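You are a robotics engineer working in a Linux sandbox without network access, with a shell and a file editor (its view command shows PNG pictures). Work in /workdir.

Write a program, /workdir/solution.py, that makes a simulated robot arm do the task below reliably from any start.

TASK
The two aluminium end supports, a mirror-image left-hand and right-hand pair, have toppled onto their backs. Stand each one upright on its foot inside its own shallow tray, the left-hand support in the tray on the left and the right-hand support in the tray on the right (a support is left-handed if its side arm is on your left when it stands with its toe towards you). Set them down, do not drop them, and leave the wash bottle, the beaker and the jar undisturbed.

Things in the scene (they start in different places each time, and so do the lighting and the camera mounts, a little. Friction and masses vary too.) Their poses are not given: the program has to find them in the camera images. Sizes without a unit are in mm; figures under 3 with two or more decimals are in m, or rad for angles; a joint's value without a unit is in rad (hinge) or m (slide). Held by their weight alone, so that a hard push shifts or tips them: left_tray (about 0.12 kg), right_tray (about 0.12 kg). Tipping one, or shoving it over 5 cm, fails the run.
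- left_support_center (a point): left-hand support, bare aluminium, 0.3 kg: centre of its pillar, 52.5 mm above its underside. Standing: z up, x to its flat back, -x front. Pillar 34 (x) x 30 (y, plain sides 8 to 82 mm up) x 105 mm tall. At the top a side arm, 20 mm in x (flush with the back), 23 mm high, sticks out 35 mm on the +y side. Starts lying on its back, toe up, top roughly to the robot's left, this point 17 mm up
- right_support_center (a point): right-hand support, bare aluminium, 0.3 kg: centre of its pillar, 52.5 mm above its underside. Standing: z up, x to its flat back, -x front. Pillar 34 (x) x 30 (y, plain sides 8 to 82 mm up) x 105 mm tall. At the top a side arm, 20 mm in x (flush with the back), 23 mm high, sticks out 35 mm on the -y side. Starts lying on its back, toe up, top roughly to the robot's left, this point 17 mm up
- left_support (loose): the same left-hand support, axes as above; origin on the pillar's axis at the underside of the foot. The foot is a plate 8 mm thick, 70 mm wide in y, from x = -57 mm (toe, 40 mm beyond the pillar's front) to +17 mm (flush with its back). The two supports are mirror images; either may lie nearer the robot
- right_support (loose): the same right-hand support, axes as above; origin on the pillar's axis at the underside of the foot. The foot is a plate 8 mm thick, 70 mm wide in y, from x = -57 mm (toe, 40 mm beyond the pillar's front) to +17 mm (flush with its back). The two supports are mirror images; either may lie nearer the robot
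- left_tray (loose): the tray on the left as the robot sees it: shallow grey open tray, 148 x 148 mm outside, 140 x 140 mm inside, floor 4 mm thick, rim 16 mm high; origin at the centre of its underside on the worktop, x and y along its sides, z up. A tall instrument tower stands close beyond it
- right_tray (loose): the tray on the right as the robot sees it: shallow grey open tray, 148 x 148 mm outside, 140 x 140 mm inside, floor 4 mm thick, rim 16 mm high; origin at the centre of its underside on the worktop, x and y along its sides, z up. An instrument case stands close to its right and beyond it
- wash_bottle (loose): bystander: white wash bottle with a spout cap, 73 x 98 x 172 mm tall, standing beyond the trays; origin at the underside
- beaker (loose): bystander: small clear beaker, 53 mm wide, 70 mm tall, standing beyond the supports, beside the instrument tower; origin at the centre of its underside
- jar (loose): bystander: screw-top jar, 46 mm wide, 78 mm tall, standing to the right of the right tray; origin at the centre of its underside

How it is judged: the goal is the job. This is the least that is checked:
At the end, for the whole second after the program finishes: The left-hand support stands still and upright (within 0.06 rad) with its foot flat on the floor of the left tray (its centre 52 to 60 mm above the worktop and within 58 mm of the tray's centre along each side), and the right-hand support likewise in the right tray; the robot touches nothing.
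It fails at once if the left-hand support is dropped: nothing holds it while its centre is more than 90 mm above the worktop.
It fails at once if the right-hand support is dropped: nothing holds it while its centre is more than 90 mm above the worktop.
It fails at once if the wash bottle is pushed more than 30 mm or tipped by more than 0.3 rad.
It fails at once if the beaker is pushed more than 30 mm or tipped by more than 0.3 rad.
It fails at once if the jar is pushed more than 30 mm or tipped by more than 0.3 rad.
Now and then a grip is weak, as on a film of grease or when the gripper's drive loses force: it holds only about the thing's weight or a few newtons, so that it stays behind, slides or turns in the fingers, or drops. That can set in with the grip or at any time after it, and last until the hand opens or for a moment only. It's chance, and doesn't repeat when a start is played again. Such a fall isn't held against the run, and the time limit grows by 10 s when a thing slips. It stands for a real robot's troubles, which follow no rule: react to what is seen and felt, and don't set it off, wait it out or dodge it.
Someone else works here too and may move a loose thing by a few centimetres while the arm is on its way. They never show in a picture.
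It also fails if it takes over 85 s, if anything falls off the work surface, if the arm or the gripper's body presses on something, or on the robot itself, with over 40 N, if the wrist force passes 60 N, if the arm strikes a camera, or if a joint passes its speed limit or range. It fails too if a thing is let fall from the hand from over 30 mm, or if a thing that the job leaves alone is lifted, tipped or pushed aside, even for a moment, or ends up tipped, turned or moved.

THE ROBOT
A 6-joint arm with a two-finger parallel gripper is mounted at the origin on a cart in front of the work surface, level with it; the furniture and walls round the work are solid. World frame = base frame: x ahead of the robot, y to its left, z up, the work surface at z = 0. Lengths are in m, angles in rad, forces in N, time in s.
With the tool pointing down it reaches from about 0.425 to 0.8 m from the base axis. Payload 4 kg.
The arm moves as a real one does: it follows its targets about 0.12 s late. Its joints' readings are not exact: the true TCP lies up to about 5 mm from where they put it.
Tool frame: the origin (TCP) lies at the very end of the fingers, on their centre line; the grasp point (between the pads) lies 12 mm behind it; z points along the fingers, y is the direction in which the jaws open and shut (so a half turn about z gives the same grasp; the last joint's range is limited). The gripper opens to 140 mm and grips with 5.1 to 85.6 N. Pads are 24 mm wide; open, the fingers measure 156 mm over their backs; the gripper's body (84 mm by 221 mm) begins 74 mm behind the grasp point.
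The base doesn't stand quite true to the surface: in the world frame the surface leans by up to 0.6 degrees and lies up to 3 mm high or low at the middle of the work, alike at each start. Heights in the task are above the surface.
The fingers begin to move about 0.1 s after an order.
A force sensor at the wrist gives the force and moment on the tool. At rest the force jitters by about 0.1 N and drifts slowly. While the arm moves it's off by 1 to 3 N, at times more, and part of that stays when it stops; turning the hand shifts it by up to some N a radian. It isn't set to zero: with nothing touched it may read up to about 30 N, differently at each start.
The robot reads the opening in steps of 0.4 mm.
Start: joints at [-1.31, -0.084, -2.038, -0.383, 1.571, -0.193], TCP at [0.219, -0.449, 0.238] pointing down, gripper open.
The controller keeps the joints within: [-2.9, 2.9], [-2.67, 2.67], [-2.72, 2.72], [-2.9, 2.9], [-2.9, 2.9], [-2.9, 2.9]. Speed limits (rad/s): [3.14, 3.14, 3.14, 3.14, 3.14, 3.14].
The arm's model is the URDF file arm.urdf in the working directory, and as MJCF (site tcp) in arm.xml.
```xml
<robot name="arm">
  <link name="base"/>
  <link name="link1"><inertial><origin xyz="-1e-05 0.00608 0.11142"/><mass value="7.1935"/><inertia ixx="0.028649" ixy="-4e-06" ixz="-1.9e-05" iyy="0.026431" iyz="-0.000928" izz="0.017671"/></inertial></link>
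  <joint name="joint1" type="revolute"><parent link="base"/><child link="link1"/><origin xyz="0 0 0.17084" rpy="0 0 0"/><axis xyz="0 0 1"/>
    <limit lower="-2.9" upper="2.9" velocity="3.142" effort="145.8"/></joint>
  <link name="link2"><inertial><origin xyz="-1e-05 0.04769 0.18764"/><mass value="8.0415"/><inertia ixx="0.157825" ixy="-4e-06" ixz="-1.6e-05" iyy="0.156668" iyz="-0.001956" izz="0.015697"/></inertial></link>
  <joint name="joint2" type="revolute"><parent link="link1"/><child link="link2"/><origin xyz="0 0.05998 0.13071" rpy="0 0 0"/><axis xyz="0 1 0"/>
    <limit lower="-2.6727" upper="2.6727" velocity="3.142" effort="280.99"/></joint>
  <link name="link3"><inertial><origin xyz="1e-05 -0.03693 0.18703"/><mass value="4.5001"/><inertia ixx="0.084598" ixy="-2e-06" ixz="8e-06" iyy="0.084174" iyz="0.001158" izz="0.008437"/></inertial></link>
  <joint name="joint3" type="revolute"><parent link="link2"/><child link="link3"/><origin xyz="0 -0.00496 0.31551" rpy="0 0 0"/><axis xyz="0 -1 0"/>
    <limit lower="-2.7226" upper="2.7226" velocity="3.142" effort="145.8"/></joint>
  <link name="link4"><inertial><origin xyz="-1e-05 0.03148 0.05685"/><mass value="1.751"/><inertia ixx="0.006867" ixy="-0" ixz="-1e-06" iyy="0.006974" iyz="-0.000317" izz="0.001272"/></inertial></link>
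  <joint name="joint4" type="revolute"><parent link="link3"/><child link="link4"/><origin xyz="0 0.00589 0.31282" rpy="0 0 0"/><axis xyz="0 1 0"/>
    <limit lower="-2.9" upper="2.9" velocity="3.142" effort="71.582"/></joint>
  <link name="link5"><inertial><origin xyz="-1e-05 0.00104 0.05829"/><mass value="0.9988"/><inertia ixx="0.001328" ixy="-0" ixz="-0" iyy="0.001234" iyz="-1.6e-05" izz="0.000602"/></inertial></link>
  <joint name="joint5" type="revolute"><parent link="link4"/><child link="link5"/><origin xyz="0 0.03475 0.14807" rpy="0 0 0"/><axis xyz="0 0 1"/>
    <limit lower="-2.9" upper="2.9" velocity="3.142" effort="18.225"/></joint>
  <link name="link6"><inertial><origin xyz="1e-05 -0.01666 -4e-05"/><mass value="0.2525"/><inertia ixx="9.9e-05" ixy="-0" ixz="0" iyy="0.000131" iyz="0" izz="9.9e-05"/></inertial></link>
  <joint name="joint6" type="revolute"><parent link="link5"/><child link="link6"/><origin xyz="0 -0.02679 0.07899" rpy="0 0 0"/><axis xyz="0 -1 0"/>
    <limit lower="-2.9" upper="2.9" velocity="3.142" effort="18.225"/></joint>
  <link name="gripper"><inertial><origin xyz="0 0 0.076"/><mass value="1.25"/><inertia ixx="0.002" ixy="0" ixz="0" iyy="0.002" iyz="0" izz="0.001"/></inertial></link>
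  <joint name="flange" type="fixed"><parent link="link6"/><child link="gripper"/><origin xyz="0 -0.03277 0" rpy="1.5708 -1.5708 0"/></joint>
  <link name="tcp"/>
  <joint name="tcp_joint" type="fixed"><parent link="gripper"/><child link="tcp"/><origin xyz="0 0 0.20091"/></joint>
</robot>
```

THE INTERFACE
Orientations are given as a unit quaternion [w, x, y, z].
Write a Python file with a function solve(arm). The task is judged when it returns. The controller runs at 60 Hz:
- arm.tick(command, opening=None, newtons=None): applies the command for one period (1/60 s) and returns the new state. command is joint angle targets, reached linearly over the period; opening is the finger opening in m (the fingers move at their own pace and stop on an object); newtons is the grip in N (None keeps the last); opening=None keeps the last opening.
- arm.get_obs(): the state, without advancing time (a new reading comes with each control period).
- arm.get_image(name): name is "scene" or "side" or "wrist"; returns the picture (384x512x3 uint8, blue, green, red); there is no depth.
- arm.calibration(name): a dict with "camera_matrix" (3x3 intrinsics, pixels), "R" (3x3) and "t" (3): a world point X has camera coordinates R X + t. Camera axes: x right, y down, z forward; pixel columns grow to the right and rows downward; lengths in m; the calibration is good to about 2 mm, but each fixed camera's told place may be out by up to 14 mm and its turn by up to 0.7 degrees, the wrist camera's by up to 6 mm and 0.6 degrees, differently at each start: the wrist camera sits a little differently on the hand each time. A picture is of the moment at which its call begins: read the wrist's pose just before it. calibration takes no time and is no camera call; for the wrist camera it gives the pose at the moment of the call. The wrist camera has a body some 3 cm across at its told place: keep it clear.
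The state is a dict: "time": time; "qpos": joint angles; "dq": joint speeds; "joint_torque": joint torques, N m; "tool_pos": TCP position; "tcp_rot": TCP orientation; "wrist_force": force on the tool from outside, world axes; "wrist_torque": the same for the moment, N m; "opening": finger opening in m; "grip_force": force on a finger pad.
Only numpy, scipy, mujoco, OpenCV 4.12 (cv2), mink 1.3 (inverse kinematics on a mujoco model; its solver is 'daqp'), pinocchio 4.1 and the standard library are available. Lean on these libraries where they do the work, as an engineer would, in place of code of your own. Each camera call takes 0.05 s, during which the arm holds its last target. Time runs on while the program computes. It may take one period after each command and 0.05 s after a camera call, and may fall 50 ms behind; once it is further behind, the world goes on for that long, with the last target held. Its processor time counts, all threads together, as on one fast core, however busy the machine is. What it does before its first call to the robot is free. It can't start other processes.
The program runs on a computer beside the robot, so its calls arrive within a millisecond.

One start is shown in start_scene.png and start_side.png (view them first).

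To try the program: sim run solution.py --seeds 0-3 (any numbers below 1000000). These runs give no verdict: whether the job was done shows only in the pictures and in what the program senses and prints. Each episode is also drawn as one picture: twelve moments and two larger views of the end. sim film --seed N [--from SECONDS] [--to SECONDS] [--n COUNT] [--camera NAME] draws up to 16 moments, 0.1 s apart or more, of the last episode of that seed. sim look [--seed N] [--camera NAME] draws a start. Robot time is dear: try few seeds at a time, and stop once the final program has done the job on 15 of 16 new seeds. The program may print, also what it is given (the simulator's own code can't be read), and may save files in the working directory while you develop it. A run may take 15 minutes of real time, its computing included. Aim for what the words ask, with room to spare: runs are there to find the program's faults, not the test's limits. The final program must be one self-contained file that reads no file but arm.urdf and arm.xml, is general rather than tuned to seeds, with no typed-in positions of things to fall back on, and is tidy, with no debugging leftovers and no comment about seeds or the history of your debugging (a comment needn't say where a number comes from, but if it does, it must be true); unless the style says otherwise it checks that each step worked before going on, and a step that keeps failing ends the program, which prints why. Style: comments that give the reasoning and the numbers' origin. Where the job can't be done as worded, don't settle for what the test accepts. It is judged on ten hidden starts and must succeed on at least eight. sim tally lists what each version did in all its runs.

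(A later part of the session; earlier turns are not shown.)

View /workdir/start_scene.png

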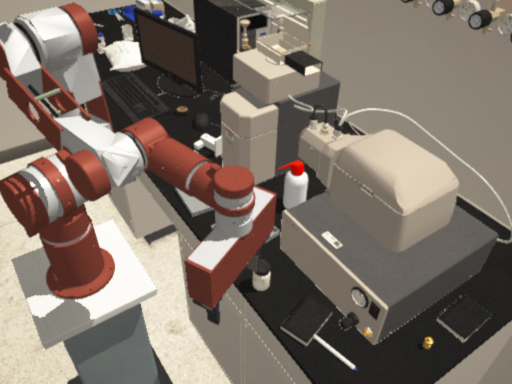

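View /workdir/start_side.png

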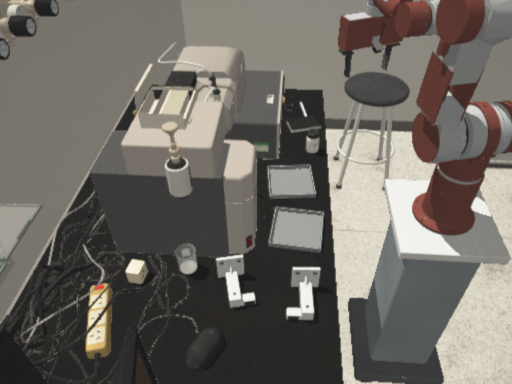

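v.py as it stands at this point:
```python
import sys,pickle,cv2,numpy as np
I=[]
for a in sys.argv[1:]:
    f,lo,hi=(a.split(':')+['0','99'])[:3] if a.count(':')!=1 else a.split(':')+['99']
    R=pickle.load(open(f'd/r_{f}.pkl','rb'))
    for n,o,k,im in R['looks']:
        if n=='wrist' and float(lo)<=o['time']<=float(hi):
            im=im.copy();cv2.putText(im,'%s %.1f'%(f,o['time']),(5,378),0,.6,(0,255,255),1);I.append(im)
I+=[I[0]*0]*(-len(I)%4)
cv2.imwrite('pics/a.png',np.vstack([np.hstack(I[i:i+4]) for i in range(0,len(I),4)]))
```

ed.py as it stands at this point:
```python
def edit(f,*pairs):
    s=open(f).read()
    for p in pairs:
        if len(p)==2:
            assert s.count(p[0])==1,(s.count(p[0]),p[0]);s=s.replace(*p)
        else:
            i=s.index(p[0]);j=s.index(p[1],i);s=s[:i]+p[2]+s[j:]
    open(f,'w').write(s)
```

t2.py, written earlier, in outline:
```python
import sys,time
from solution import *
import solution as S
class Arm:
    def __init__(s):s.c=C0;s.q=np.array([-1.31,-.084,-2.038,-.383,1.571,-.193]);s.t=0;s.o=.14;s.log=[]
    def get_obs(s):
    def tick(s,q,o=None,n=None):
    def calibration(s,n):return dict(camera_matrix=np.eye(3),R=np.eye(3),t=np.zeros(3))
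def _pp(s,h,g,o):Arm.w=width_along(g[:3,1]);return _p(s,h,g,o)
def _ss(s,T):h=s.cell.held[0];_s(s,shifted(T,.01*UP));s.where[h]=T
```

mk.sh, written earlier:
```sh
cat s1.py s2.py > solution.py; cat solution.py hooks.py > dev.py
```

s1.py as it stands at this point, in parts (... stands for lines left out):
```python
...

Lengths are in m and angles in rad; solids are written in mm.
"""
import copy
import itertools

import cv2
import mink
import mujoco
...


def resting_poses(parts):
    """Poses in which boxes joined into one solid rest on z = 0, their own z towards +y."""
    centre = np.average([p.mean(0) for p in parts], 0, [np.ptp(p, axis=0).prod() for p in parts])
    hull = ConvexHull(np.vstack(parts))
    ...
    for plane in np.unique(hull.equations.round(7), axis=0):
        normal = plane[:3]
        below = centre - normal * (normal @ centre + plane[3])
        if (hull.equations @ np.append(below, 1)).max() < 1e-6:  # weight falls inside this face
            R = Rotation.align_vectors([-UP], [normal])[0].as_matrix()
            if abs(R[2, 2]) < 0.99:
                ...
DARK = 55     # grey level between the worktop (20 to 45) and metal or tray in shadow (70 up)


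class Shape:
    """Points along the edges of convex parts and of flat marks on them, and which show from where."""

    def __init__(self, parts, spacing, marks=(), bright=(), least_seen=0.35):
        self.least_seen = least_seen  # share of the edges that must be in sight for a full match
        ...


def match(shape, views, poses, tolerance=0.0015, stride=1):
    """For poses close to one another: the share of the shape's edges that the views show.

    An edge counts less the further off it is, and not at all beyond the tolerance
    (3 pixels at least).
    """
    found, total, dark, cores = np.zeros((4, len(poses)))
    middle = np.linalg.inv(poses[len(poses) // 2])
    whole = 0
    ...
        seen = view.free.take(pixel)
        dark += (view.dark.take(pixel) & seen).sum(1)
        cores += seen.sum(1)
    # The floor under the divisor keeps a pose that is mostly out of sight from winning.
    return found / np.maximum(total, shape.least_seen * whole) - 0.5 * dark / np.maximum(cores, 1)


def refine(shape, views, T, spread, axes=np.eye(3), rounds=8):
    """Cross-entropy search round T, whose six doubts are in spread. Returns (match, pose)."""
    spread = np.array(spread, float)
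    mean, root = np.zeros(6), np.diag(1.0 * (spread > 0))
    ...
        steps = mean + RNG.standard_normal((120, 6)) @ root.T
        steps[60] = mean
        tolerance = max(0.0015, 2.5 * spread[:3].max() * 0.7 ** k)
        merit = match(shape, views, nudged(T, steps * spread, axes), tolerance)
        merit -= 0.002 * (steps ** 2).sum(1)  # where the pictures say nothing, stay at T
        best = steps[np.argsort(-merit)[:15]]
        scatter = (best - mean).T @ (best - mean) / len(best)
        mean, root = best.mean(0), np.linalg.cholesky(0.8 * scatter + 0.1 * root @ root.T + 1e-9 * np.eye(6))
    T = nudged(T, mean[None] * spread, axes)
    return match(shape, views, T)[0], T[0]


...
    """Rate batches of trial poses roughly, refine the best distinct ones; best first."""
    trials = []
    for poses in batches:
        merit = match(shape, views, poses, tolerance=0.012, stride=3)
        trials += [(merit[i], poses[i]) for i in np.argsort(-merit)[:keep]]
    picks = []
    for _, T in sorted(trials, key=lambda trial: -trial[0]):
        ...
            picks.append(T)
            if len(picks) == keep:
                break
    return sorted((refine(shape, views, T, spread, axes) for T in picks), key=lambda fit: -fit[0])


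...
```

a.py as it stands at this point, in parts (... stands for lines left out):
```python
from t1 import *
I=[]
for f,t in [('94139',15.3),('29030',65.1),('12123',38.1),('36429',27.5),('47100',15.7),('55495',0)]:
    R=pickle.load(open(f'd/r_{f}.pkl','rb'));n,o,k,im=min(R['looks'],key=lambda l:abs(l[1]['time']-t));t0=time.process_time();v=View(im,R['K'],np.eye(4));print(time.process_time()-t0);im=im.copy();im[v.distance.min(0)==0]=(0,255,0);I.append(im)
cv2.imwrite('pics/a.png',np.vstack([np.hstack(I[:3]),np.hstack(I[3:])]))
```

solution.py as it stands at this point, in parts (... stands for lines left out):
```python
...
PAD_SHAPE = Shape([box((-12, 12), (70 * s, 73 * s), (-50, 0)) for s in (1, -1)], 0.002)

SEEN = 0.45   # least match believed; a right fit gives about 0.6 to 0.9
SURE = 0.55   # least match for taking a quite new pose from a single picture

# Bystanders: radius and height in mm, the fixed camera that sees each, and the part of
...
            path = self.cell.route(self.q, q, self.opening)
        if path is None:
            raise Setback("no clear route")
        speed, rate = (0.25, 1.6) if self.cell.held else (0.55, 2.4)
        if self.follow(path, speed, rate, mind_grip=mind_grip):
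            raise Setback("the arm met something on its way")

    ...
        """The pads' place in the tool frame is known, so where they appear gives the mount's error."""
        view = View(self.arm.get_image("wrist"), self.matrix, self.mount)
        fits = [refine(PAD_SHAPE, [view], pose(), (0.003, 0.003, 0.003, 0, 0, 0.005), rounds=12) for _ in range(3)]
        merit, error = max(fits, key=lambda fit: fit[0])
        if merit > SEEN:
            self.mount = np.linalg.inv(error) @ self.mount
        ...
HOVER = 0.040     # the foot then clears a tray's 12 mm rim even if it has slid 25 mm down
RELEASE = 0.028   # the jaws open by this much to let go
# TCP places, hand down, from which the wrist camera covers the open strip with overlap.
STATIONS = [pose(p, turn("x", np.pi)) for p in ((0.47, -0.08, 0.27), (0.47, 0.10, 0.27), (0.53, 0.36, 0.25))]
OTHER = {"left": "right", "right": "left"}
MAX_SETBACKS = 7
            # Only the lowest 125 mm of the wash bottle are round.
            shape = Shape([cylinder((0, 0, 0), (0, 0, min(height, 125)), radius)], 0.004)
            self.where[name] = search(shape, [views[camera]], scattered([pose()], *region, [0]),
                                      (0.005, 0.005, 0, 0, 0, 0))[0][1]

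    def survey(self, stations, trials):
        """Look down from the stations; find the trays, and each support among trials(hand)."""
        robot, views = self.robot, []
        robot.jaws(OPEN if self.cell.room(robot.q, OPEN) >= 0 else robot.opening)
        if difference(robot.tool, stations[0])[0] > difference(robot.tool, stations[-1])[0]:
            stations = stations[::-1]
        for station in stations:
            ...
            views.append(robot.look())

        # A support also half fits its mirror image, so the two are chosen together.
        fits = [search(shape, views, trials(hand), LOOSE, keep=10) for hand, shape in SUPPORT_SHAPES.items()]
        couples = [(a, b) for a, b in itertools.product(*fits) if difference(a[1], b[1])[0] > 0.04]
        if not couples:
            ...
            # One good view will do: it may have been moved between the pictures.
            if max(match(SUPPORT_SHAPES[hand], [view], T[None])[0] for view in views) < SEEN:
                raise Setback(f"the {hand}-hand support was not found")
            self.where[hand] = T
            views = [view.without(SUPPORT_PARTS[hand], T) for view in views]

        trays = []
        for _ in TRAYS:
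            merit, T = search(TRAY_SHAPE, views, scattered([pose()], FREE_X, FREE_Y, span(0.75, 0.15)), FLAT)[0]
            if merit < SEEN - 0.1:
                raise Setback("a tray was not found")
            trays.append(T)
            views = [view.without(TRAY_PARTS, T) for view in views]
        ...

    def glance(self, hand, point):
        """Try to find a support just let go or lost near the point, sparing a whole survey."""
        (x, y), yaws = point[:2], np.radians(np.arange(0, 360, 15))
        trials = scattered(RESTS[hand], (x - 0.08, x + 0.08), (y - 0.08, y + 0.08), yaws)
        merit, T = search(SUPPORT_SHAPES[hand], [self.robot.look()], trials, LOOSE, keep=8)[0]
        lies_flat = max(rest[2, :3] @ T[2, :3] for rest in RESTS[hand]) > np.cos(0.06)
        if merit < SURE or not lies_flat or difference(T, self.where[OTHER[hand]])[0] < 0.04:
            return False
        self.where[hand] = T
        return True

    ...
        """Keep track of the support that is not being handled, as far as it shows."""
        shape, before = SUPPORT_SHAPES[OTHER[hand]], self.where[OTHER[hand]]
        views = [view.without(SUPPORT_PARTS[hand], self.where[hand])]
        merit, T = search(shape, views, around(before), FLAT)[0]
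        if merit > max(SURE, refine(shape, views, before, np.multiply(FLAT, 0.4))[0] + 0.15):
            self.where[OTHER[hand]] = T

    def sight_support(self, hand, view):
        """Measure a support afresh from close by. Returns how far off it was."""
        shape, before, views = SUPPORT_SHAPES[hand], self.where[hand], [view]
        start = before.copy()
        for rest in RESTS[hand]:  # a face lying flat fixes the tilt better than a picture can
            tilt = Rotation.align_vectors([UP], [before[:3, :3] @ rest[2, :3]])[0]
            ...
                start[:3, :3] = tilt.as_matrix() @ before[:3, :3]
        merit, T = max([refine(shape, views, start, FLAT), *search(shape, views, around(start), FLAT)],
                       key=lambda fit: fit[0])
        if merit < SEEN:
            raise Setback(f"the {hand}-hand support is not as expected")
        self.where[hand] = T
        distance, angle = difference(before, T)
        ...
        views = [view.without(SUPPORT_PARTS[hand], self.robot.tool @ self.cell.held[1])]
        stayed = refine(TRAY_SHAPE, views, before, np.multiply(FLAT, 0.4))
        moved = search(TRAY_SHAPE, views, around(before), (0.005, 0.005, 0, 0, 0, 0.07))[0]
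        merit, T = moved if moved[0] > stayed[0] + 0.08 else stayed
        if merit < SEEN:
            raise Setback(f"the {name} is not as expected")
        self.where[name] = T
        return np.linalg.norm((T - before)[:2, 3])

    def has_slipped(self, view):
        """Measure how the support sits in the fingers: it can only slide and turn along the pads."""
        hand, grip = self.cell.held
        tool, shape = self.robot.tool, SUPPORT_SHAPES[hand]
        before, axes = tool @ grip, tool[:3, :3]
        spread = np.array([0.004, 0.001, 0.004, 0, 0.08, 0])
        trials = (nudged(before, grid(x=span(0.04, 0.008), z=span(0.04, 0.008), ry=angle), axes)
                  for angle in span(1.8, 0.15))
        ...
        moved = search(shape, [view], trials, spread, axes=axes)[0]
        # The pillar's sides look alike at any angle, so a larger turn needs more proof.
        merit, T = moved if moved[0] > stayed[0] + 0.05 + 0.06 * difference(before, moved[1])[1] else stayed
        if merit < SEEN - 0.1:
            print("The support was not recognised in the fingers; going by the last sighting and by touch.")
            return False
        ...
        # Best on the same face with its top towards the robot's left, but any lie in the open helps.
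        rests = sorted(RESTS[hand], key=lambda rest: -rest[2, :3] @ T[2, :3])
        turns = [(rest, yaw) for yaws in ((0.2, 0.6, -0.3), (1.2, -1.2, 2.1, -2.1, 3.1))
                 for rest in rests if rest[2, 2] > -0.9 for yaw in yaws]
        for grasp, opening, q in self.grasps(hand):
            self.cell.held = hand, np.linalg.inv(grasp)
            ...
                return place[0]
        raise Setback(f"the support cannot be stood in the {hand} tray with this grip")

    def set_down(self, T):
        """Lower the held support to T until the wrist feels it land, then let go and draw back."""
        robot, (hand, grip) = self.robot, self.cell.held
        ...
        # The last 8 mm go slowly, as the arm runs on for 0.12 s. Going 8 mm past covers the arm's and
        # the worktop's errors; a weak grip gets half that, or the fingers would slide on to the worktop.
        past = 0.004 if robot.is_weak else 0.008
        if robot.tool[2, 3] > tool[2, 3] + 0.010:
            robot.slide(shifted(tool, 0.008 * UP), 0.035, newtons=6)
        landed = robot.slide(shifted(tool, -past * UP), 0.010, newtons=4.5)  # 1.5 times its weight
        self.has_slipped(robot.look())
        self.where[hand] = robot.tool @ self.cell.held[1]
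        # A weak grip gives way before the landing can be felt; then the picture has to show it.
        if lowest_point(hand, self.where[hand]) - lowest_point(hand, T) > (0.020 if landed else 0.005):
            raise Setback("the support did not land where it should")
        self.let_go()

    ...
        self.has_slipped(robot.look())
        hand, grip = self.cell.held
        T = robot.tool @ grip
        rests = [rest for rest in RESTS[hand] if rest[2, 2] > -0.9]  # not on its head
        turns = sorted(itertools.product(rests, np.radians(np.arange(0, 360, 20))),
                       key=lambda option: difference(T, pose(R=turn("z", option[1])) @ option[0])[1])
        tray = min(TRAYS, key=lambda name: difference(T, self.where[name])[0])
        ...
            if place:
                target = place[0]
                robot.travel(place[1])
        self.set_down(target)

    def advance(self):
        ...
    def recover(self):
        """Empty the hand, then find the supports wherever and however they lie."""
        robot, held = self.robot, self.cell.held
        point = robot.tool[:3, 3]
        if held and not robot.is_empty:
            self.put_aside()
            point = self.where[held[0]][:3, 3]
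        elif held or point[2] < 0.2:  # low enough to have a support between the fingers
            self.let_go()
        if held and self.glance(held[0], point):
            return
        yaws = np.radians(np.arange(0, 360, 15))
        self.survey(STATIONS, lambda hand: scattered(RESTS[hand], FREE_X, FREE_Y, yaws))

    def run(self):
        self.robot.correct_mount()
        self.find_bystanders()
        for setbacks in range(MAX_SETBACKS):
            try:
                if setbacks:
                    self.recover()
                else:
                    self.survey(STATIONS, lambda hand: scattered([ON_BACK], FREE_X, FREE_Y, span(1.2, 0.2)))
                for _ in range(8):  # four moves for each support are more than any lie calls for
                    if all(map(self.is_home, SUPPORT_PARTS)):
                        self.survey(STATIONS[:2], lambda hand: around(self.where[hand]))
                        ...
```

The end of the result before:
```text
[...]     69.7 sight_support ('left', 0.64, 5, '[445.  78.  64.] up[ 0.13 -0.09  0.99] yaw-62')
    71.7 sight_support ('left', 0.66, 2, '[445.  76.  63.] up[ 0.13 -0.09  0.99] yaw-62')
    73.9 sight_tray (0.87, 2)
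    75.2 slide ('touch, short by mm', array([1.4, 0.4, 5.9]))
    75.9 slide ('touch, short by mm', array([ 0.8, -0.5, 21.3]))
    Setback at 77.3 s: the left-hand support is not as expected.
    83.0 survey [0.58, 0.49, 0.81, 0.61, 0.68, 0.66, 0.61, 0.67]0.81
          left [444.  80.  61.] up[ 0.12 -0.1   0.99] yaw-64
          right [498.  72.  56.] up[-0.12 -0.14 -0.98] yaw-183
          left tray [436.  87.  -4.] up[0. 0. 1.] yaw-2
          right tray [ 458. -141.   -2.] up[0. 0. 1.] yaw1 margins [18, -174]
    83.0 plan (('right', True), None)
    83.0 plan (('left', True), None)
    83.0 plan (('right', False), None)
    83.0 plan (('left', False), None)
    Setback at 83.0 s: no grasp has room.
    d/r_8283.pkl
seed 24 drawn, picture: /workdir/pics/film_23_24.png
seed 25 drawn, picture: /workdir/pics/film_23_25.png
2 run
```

```bash
cd /workdir; python3 v.py 35980:12.8:12.9 35980:16.3:16.36 114367:20.3:20.41 114367:23:23.2 15188:23.9:24.02 15188:26:27 15188:28.2:28.33 8283:15:22 8283:38:45; cp pics/a.png pics/c.png; sim film --seed 22 --from 11.5 --to 15 --n 8 --camera scene;  sim film --seed 25 --from 14.7 --to 16.9 --n 12 --camera scene;  sim film --seed 24 --from 23.5 --to 27 --n 8 --camera scene
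```

View /workdir/pics/c.png

```text
picture: /workdir/pics/part_0_22.png
picture: /workdir/pics/part_1_25.png
picture: /workdir/pics/part_2_24.png
```

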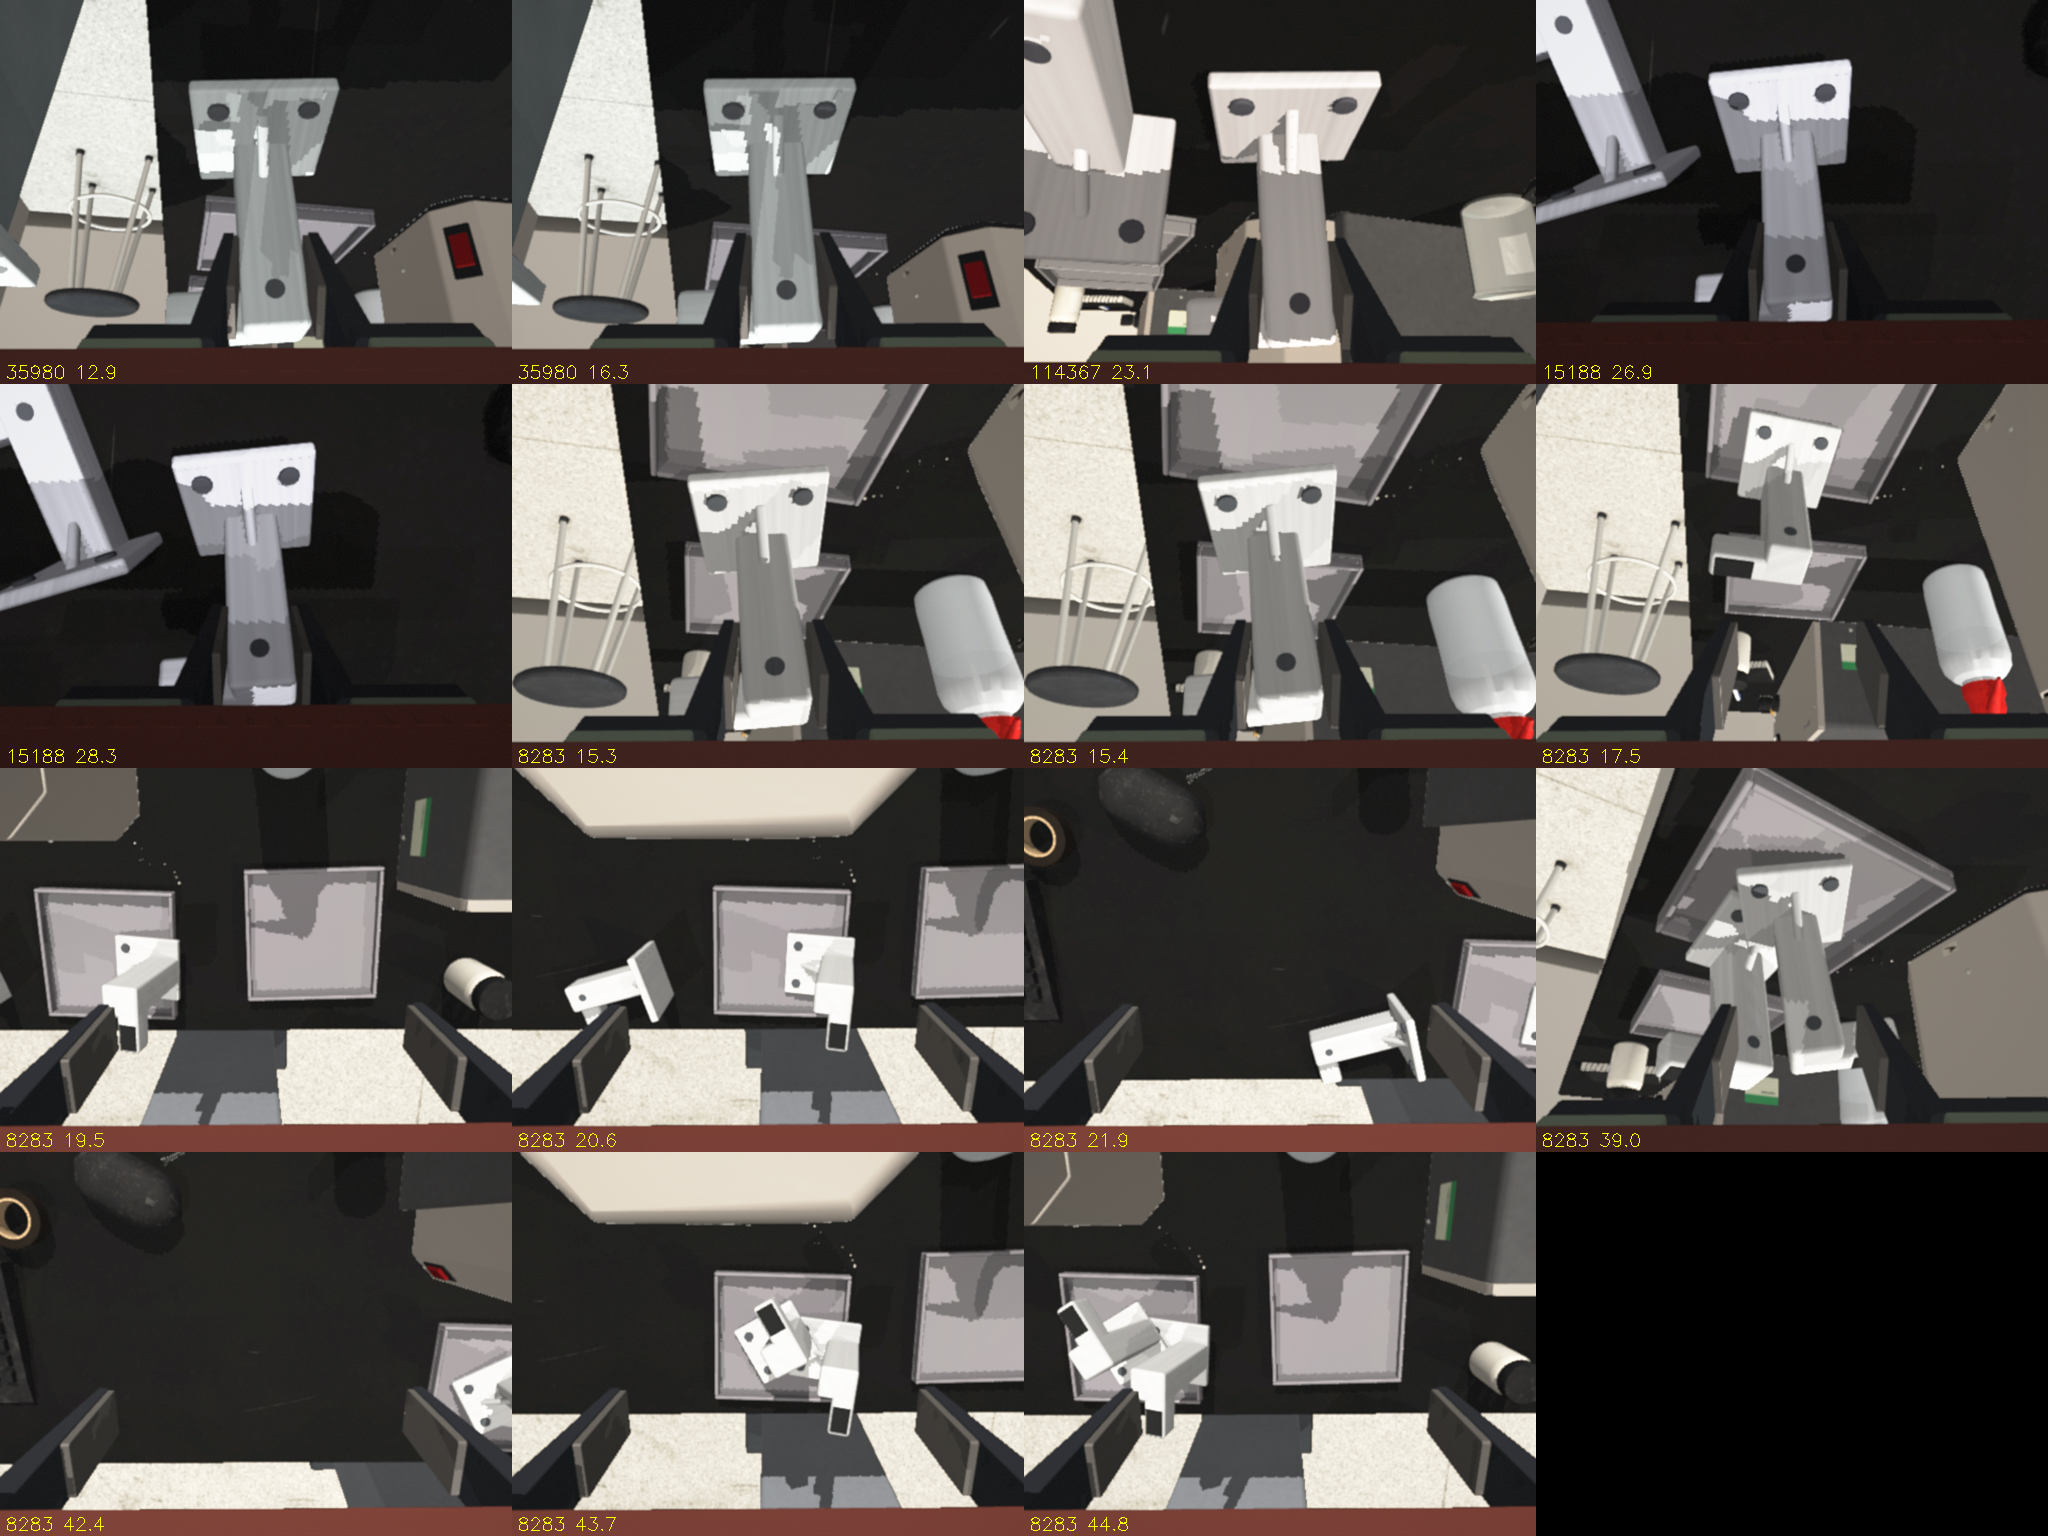

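```bash
cd /workdir; python3 - <<'E'
from ed import edit
edit('s1.py',
('import copy\nimport itertools\n','import copy\nimport itertools\nfrom collections import namedtuple\n'),
('''    """For poses close to one another: the share of the shape's edges that the views show.
''','    found, total','''    """Rate poses that lie close to one another. Returns their merit and their proof.

    Merit is the share found of the edges in sight. Proof is how much more was found than chance
    gives, so it ranks a pose in full view above one that fits a few lines and hides the rest.
    An edge counts less the further off it is, and not at all beyond the tolerance (3 pixels at least).
    """
'''),
('    # The floor under the divisor','def refine','''    found -= 0.5 * total * dark / np.maximum(cores, 1)
    chance = 0.25 + 15 * tolerance  # a wider tolerance catches more stray edges
    return found / np.maximum(total, shape.least_seen * whole), (found - chance * total) / whole


'''),
('Returns (match, pose).','Returns a Fit.'),
('axes), tolerance)','axes), tolerance)[0]'),
('    return match(shape, views, T)[0], T[0]','    return Fit(*np.ravel(match(shape, views, T)), T[0])'),
('''        merit = match(shape, views, poses, tolerance=0.012, stride=3)
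        trials += [(merit[i], poses[i]) for i in np.argsort(-merit)[:keep]]''','''        proof = match(shape, views, poses, tolerance=0.010, stride=3)[1]
        trials += [(proof[i], poses[i]) for i in np.argsort(-proof)[:5]]'''),
('key=lambda fit: -fit[0])','key=lambda fit: -fit.proof)'),
('\n\nclass Shape:','Fit = namedtuple("Fit", "merit proof pose")\n\n\nclass Shape:'),
('FLAT = (','''def fallen(hand, point, reach):
    """Trial poses for a support that fell near the point: on any face, flat or with an edge on a rim."""
    leaning = [pose((rest[2, 3] + 0.008) * UP, turn(axis, angle) @ rest[:3, :3])
               for rest in RESTS[hand] for axis in "xy" for angle in (-0.17, 0.17)]
    x, y = point[:2]
    return scattered(RESTS[hand] + leaning, (x - reach, x + reach), (y - reach, y + reach),
                     np.radians(np.arange(0, 360, 15)))


FLAT = ('''),
('''rest on z = 0, their own z towards +y."""''','''rest on z = 0, top up or towards +y."""'''),
('''        if (hull.equations @ np.append(below, 1)).max() < 1e-6:  # weight falls inside this face''','''        if normal[2] < 0.9 and (hull.equations @ np.append(below, 1)).max() < 1e-6:  # weight over this face'''),
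)
edit('s2.py',
("0, 0, 0, 0))[0][1]","0, 0, 0, 0))[0].pose"),
("merit, error = max(fits, key=lambda fit: fit[0])","merit, _, error = max(fits, key=lambda fit: fit.merit)"),
('''    def survey(self, stations, trials):
        """Look down from the stations; find the trays, and each support among trials(hand)."""''','''    def survey(self, stations, trials, keep=5, last_view_only=False):
        """Look down from the stations; find the trays, and each support among trials(hand)."""'''),
('        fits = [search(shape, views, trials','            self.where[hand] = T\n            views','''        used = views[-1:] if last_view_only else views
        fits = [search(shape, used, trials(hand), FLAT if last_view_only else LOOSE, keep)
                for hand, shape in SUPPORT_SHAPES.items()]
        couples = [(a, b) for a, b in itertools.product(*fits) if difference(a.pose, b.pose)[0] > 0.035]
        if not couples:
            raise Setback("the two supports were not told apart")
        for hand, (_, _, T) in zip(SUPPORT_SHAPES, max(couples, key=lambda c: c[0].proof + c[1].proof)):
            # One good view will do: it may have been moved between the pictures.
            if max(match(SUPPORT_SHAPES[hand], [view], T[None])[0] for view in used) < SEEN:
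                raise Setback(f"the {hand}-hand support was not found")
'''),
("merit, T = search(TRAY_SHAPE, views, scattered","merit, _, T = search(TRAY_SHAPE, views, scattered"),
('        (x, y), yaws = point[:2]','        self.where[hand] = T\n        return True','''        merit, _, T = search(SUPPORT_SHAPES[hand], [self.robot.look()], fallen(hand, point, 0.06), LOOSE, 15)[0]
        if merit < SURE or difference(T, self.where[OTHER[hand]])[0] < 0.035:
            return False
'''),
("SURE = 0.55 ","SURE = 0.62 "),
("merit, T = search(shape, views, around(before), FLAT)[0]","merit, _, T = search(shape, views, around(before), FLAT)[0]"),
("0.4))[0] + 0.15","0.4)).merit + 0.15"),
('        start = before.copy()','        if merit < SEEN:\n            raise Setback(f"the {hand}-hand support is not','''        start, doubt = before.copy(), LOOSE
        for rest in RESTS[hand]:  # a face lying flat fixes the tilt better than a picture can
            tilt = Rotation.align_vectors([UP], [before[:3, :3] @ rest[2, :3]])[0]
            if tilt.magnitude() < 0.08:
                start[:3, :3], doubt = tilt.as_matrix() @ before[:3, :3], FLAT
        merit, _, T = max([refine(shape, views, start, doubt), *search(shape, views, around(start), doubt)],
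                          key=lambda fit: fit.proof)
'''),
("merit, T = moved if moved[0] > stayed[0] + 0.08 else stayed","merit, _, T = moved if moved.merit > stayed.merit + 0.08 else stayed"),
('        spread = np.array([0.004, 0.001','        if merit < SEEN - 0.1:\n            print','''        stayed = refine(shape, [view], before, (0.002, 0.0005, 0.002, 0, 0.04, 0), axes)
        trials = (nudged(before, grid(x=span(0.06, 0.006), z=span(0.06, 0.006), ry=angle), axes)
                  for angle in span(1.8, 0.12))
        # After a slip it may also hang a little askew, by its side arm.
        moved = search(shape, [view], trials, (0.003, 0.002, 0.003, 0.04, 0.06, 0.04), 10, axes)[0]
        # The pillar's sides look alike at any angle, so a larger turn needs more proof.
        handicap = 0.02 + 0.04 * difference(before, moved.pose)[1]
        merit, _, T = moved if moved.proof > stayed.proof + handicap else stayed
'''),
("if merit < SEEN - 0.1:\n            print","if merit < SEEN:\n            print"),
("sits in the fingers: it can only slide and turn along the pads.","sits in the fingers, where it can slide and turn along the pads."),
("for rest in rests if rest[2, 2] > -0.9 for yaw","for rest in rests for yaw"),
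("        rests = [rest for rest in RESTS[hand] if rest[2, 2] > -0.9]  # not on its head\n",""),
("itertools.product(rests, np.radians","itertools.product(RESTS[hand], np.radians"),
("    def set_down(self, T):","    def set_down(self, T, on_anything=False):"),
('''        if robot.tool[2, 3] > tool[2, 3] + 0.010:
            robot.slide(shifted(tool, 0.008 * UP), 0.035, newtons=6)
''','''        if robot.tool[2, 3] > tool[2, 3] + 0.010 and robot.slide(shifted(tool, 0.008 * UP), 0.035, newtons=6):
            robot.slide(shifted(robot.tool, 0.003 * UP), 0.035)  # an early touch: back off and feel again
'''),
('''        if lowest_point(hand, self.where[hand]) - lowest_point(hand, T) > (0.020 if landed else 0.005):
''','''        height = lowest_point(hand, self.where[hand]) - lowest_point(hand, T)
        if height > (0.010 if landed else 0.005) and not (landed and on_anything):
'''),
("        self.set_down(target)","        self.set_down(target, on_anything=True)"),
("        speed, rate = (0.25, 1.6) if self.cell.held else (0.55, 2.4)\n","        speed, rate = (0.55, 2.4) if not self.cell.held else (0.1, 0.8) if self.is_weak else (0.25, 1.6)\n"),
('        point = robot.tool[:3, 3]\n','    def run(self)','''        if held and not robot.is_empty:
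            self.put_aside()
        elif held or robot.tool[2, 3] < 0.2:  # low enough to have a support between the fingers
            if held:
                self.where[held[0]] = pose((*robot.tool[:2, 3], CENTRE_HEIGHT), (robot.tool @ held[1])[:3, :3])
            self.let_go()
        if len(self.where.keys() & SUPPORT_PARTS) < 2:
            self.first_survey()
        elif not (held and self.glance(held[0], self.where[held[0]][:3, 3])):
            self.survey(STATIONS, lambda hand: fallen(hand, self.where[hand][:3, 3], self.reach[hand]), keep=25)

    def first_survey(self):
        """Both supports start on their backs, in the last station's view; one picture cannot go stale."""
        self.survey(STATIONS, lambda hand: scattered([ON_BACK], FREE_X, FREE_Y, span(1.2, 0.2)), last_view_only=True)

'''),
("            self.survey(STATIONS, lambda hand: fallen(hand, self.where[hand][:3, 3], self.reach[hand]), keep=25)",
"""            reach = {hand: 0.05 if held and hand != held[0] else 0.14 for hand in SUPPORT_PARTS}
            self.survey(STATIONS, lambda hand: fallen(hand, self.where[hand][:3, 3], reach[hand]), keep=25)"""),
("                    self.survey(STATIONS, lambda hand: scattered([ON_BACK], FREE_X, FREE_Y, span(1.2, 0.2)))\n","                    self.first_survey()\n"),
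("        if difference(robot.tool, stations[0])[0] > difference(robot.tool, stations[-1])[0]:","        if not last_view_only and robot.tool[1, 3] > (stations[0][1, 3] + stations[-1][1, 3]) / 2:"),
("if len(self.where.keys() & SUPPORT_PARTS) < 2:","if TRAYS[0] not in self.where:"),
("(0.53, 0.36, 0.25)","(0.52, 0.35, 0.25)"),
)
E
sh mk.sh; cat > t6.py <<'E'
import sys;sys.argv=['',0,0]
from t2 import *
import importlib,pickle,glob
importlib.reload(S)
from solution import *
def ps(T):return '%s up%s'%((T[:3,3]*1000).round(),T[2,:3].round(2))
class Rep(Arm):
    def get_obs(s):return s.L[1] if hasattr(s,'L') else Arm.get_obs(s)
    def get_image(s,n):return s.L[3]
a=Rep();j=Job(a)
def load(f):
    R=pickle.load(open(f'd/r_{f}.pkl','rb'));j.robot.mount=R['mount'];j.robot.matrix=R['K'];return [l for l in R['looks'] if l[0]=='wrist']
G=list(grasp_choices());up=lambda t:min(t,key=lambda g:g[2,0])
for f,gi,lo,hi in[('35980',0,10,17),('114367',12,17,24),('15188',0,18,29),('8283',0,10,16),('94139',0,10,18),('29030',0,26,36)]:
    for L in load(f):
        if lo<L[1]['time']<hi and L[1]['opening']<.034:
            a.L=L;j.cell.held='right',np.linalg.inv(up(G[gi]));t=time.process_time();r=j.has_slipped(j.robot.look());print(f,round(L[1]['time'],1),r,ps(j.robot.tool@j.cell.held[1]),round(time.process_time()-t,2))
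Ls=load('8283');at=lambda t:min(Ls,key=lambda l:abs(l[1]['time']-t));j.cell.held=None
j.where['left']=pose((.4,.27,0));a.L=at(17.5);t=time.process_time();print(j.glance('right',(.43,.05)),ps(j.where.get('right',pose())),time.process_time()-t)
j.robot.jaws=lambda *a:0
for ts,pl in(([19.5,20.6,21.9],(.4,.27)),([42.4,43.7,44.8],(.44,.07))):
    it=iter(ts)
    j.robot.travel=lambda q:setattr(a,'L',at(next(it)));t=time.process_time()
    j.survey(STATIONS,lambda h:fallen(h,*((pl,.05) if h=='left' else ((.43,0),.14))),25);print([ps(j.where[h]) for h in('left','right')],time.process_time()-t)
for f in sorted(glob.glob('d/r_*')):
    Ls=load(f[4:-4]);it=iter(Ls[1:4]);j.robot.travel=lambda q:setattr(a,'L',next(it));j.first_survey()
    v=j.robot.look();print(f[4:-4],[((j.where[h][:3,3]*1000).round(),match(SUPPORT_SHAPES[h],[v],j.where[h][None])[0],match(SUPPORT_SHAPES[OTHER[h]],[v],j.where[h][None])[0]) for h in('left','right')])
E
OPENBLAS_NUM_THREADS=1 python3 t6.py | sed 's/array//g'
```

```text
35980 10.2 False [399. 282.  38.] up[-1.  0.  0.] 0.12
The right-hand support moved 59 mm and 1.09 rad in the fingers.
35980 12.9 True [395. 328.  94.] up[ 0.89 -0.04  0.46] 0.12
The right-hand support moved 41 mm and 0.79 rad in the fingers.
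35980 12.9 True [401. 297.  74.] up[-0.71 -0.    0.7 ] 0.11
The right-hand support moved 31 mm and 0.07 rad in the fingers.
35980 14.9 True [407. 264.  51.] up[-0.01 -0.05  1.  ] 0.11
The right-hand support moved 31 mm and 0.07 rad in the fingers.
35980 15.0 True [406. 264.  51.] up[-0.02 -0.06  1.  ] 0.11
The right-hand support moved 31 mm and 0.05 rad in the fingers.
35980 16.3 True [408. 264.  50.] up[-0.02 -0.04  1.  ] 0.11
The right-hand support moved 31 mm and 0.06 rad in the fingers.
35980 16.4 True [408. 264.  50.] up[-0.01 -0.04  1.  ] 0.11
114367 17.8 False [601. 337.  40.] up[-1.  0.  0.] 0.11
The right-hand support moved 62 mm and 1.57 rad in the fingers.
114367 20.4 True [566. 251.  52.] up[-1.    0.02  0.  ] 0.11
The right-hand support moved 57 mm and 1.39 rad in the fingers.
114367 20.5 True [565. 247.  60.] up[-0.98  0.03  0.18] 0.1
The right-hand support moved 28 mm and 0.13 rad in the fingers.
114367 23.1 True [553. 302.  53.] up[-0.04 -0.06  1.  ] 0.11
15188 18.9 False [586. 292.  39.] up[-1.  0.  0.] 0.11
15188 21.5 False [560. 340. 104.] up[0. 0. 1.] 0.11
The right-hand support moved 41 mm and 0.81 rad in the fingers.
15188 24.0 True [430.  55. 118.] up[-0.77  0.01  0.63] 0.11
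The right-hand support moved 42 mm and 0.82 rad in the fingers.
15188 24.1 True [430.  53. 115.] up[-0.78 -0.03  0.63] 0.11
The support was not recognised in the fingers; going by the last sighting and by touch.
15188 26.9 False [523. 303.  81.] up[-0.7  -0.    0.72] 0.11
The support was not recognised in the fingers; going by the last sighting and by touch.
15188 28.3 False [524. 304.  80.] up[-0.7   0.    0.72] 0.11
The support was not recognised in the fingers; going by the last sighting and by touch.
15188 28.4 False [524. 304.  80.] up[-0.7   0.    0.72] 0.11
8283 10.2 False [563. 282.  40.] up[-1.  0.  0.] 0.11
8283 12.7 False [560. 340. 103.] up[0. 0. 1.] 0.11
The right-hand support moved 76 mm and 1.18 rad in the fingers.
8283 15.3 True [418. 109. 158.] up[0.89 0.04 0.45] 0.1
The right-hand support moved 44 mm and 0.74 rad in the fingers.
8283 15.4 True [429.  57. 115.] up[-0.73  0.01  0.69] 0.1
94139 10.2 False [392. 299.  38.] up[-1.  0.  0.] 0.11
94139 12.8 False [399. 289. 103.] up[0. 0. 1.] 0.11
94139 15.3 False [ 431. -166.   96.] up[0. 0. 1.] 0.1
94139 15.4 False [ 431. -166.   96.] up[0. 0. 1.] 0.1
94139 17.8 False [ 431. -167.   56.] up[0.01 0.   1.  ] 0.1
29030 26.7 False [579. 278.  43.] up[-1.  0.  0.] 0.12
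29030 29.2 False [560. 340. 103.] up[0. 0. 1.] 0.1
29030 32.5 False [ 454. -134.   86.] up[0.   0.01 1.  ] 0.1
True [422.  30.  62.] up[0.19 0.01 0.98] 0.4293620899999997
['[405. 273.  13.] up[-1.   -0.02 -0.  ]', '[422.  33.  61.] up[0.19 0.02 0.98]'] 5.275988427000001
['[445.  81.  60.] up[ 0.11 -0.12  0.99]', '[422.  29.  62.] up[0.22 0.02 0.98]'] 5.161561719
110094 [(([429., 284.,  15.]), ([0.808]), ([0.675])), (([574., 298.,  16.]), ([0.823]), ([0.722]))]
114367 [(([452., 338.,  14.]), ([0.788]), ([0.641])), (([601., 337.,  16.]), ([0.744]), ([0.634]))]
12123 [(([568., 297.,  14.]), ([0.795]), ([0.645])), (([416., 344.,  13.]), ([0.824]), ([0.749]))]
15188 [(([405., 298.,  14.]), ([0.82]), ([0.679])), (([586., 294.,  16.]), ([0.802]), ([0.702]))]
18474 [(([587., 289.,  15.]), ([0.775]), ([0.594])), (([400., 292.,  15.]), ([0.792]), ([0.664]))]
22505 [(([419., 287.,  13.]), ([0.762]), ([0.563])), (([585., 287.,  15.]), ([0.79]), ([0.696]))]
29030 [(([440., 291.,  14.]), ([0.779]), ([0.655])), (([579., 278.,  17.]), ([0.809]), ([0.616]))]
35980 [(([583., 343.,  16.]), ([0.802]), ([0.668])), (([400., 280.,  12.]), ([0.806]), ([0.68]))]
36149 [(([426., 321.,  14.]), ([0.822]), ([0.66])), (([605., 334.,  16.]), ([0.816]), ([0.689]))]
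36429 [(([597., 328.,  16.]), ([0.826]), ([0.728])), (([411., 340.,  13.]), ([0.814]), ([0.666]))]
44601 [(([433., 296.,  15.]), ([0.797]), ([0.594])), (([592., 339.,  17.]), ([0.808]), ([0.683]))]
47100 [(([596., 278.,  16.]), ([0.767]), ([0.569])), (([403., 334.,  13.]), ([0.791]), ([0.641]))]
49019 [(([615., 269.,  15.]), ([0.669]), ([0.529])), (([403., 297.,  12.]), ([0.768]), ([0.676]))]
54725 [(([434., 330.,  13.]), ([0.778]), ([0.639])), (([590., 281.,  14.]), ([0.785]), ([0.631]))]
55495 [(([437., 317.,  14.]), ([0.74]), ([0.63])), (([605., 346.,  17.]), ([0.822]), ([0.673]))]
66122 [(([414., 310.,  15.]), ([0.8]), ([0.661])), (([586., 342.,  17.]), ([0.767]), ([0.643]))]
8283 [(([407., 274.,  13.]), ([0.766]), ([0.639])), (([564., 283.,  15.]), ([0.824]), ([0.732]))]
94139 [(([562., 293.,  15.]), ([0.787]), ([0.65])), (([391., 298.,  14.]), ([0.834]), ([0.756]))]
```

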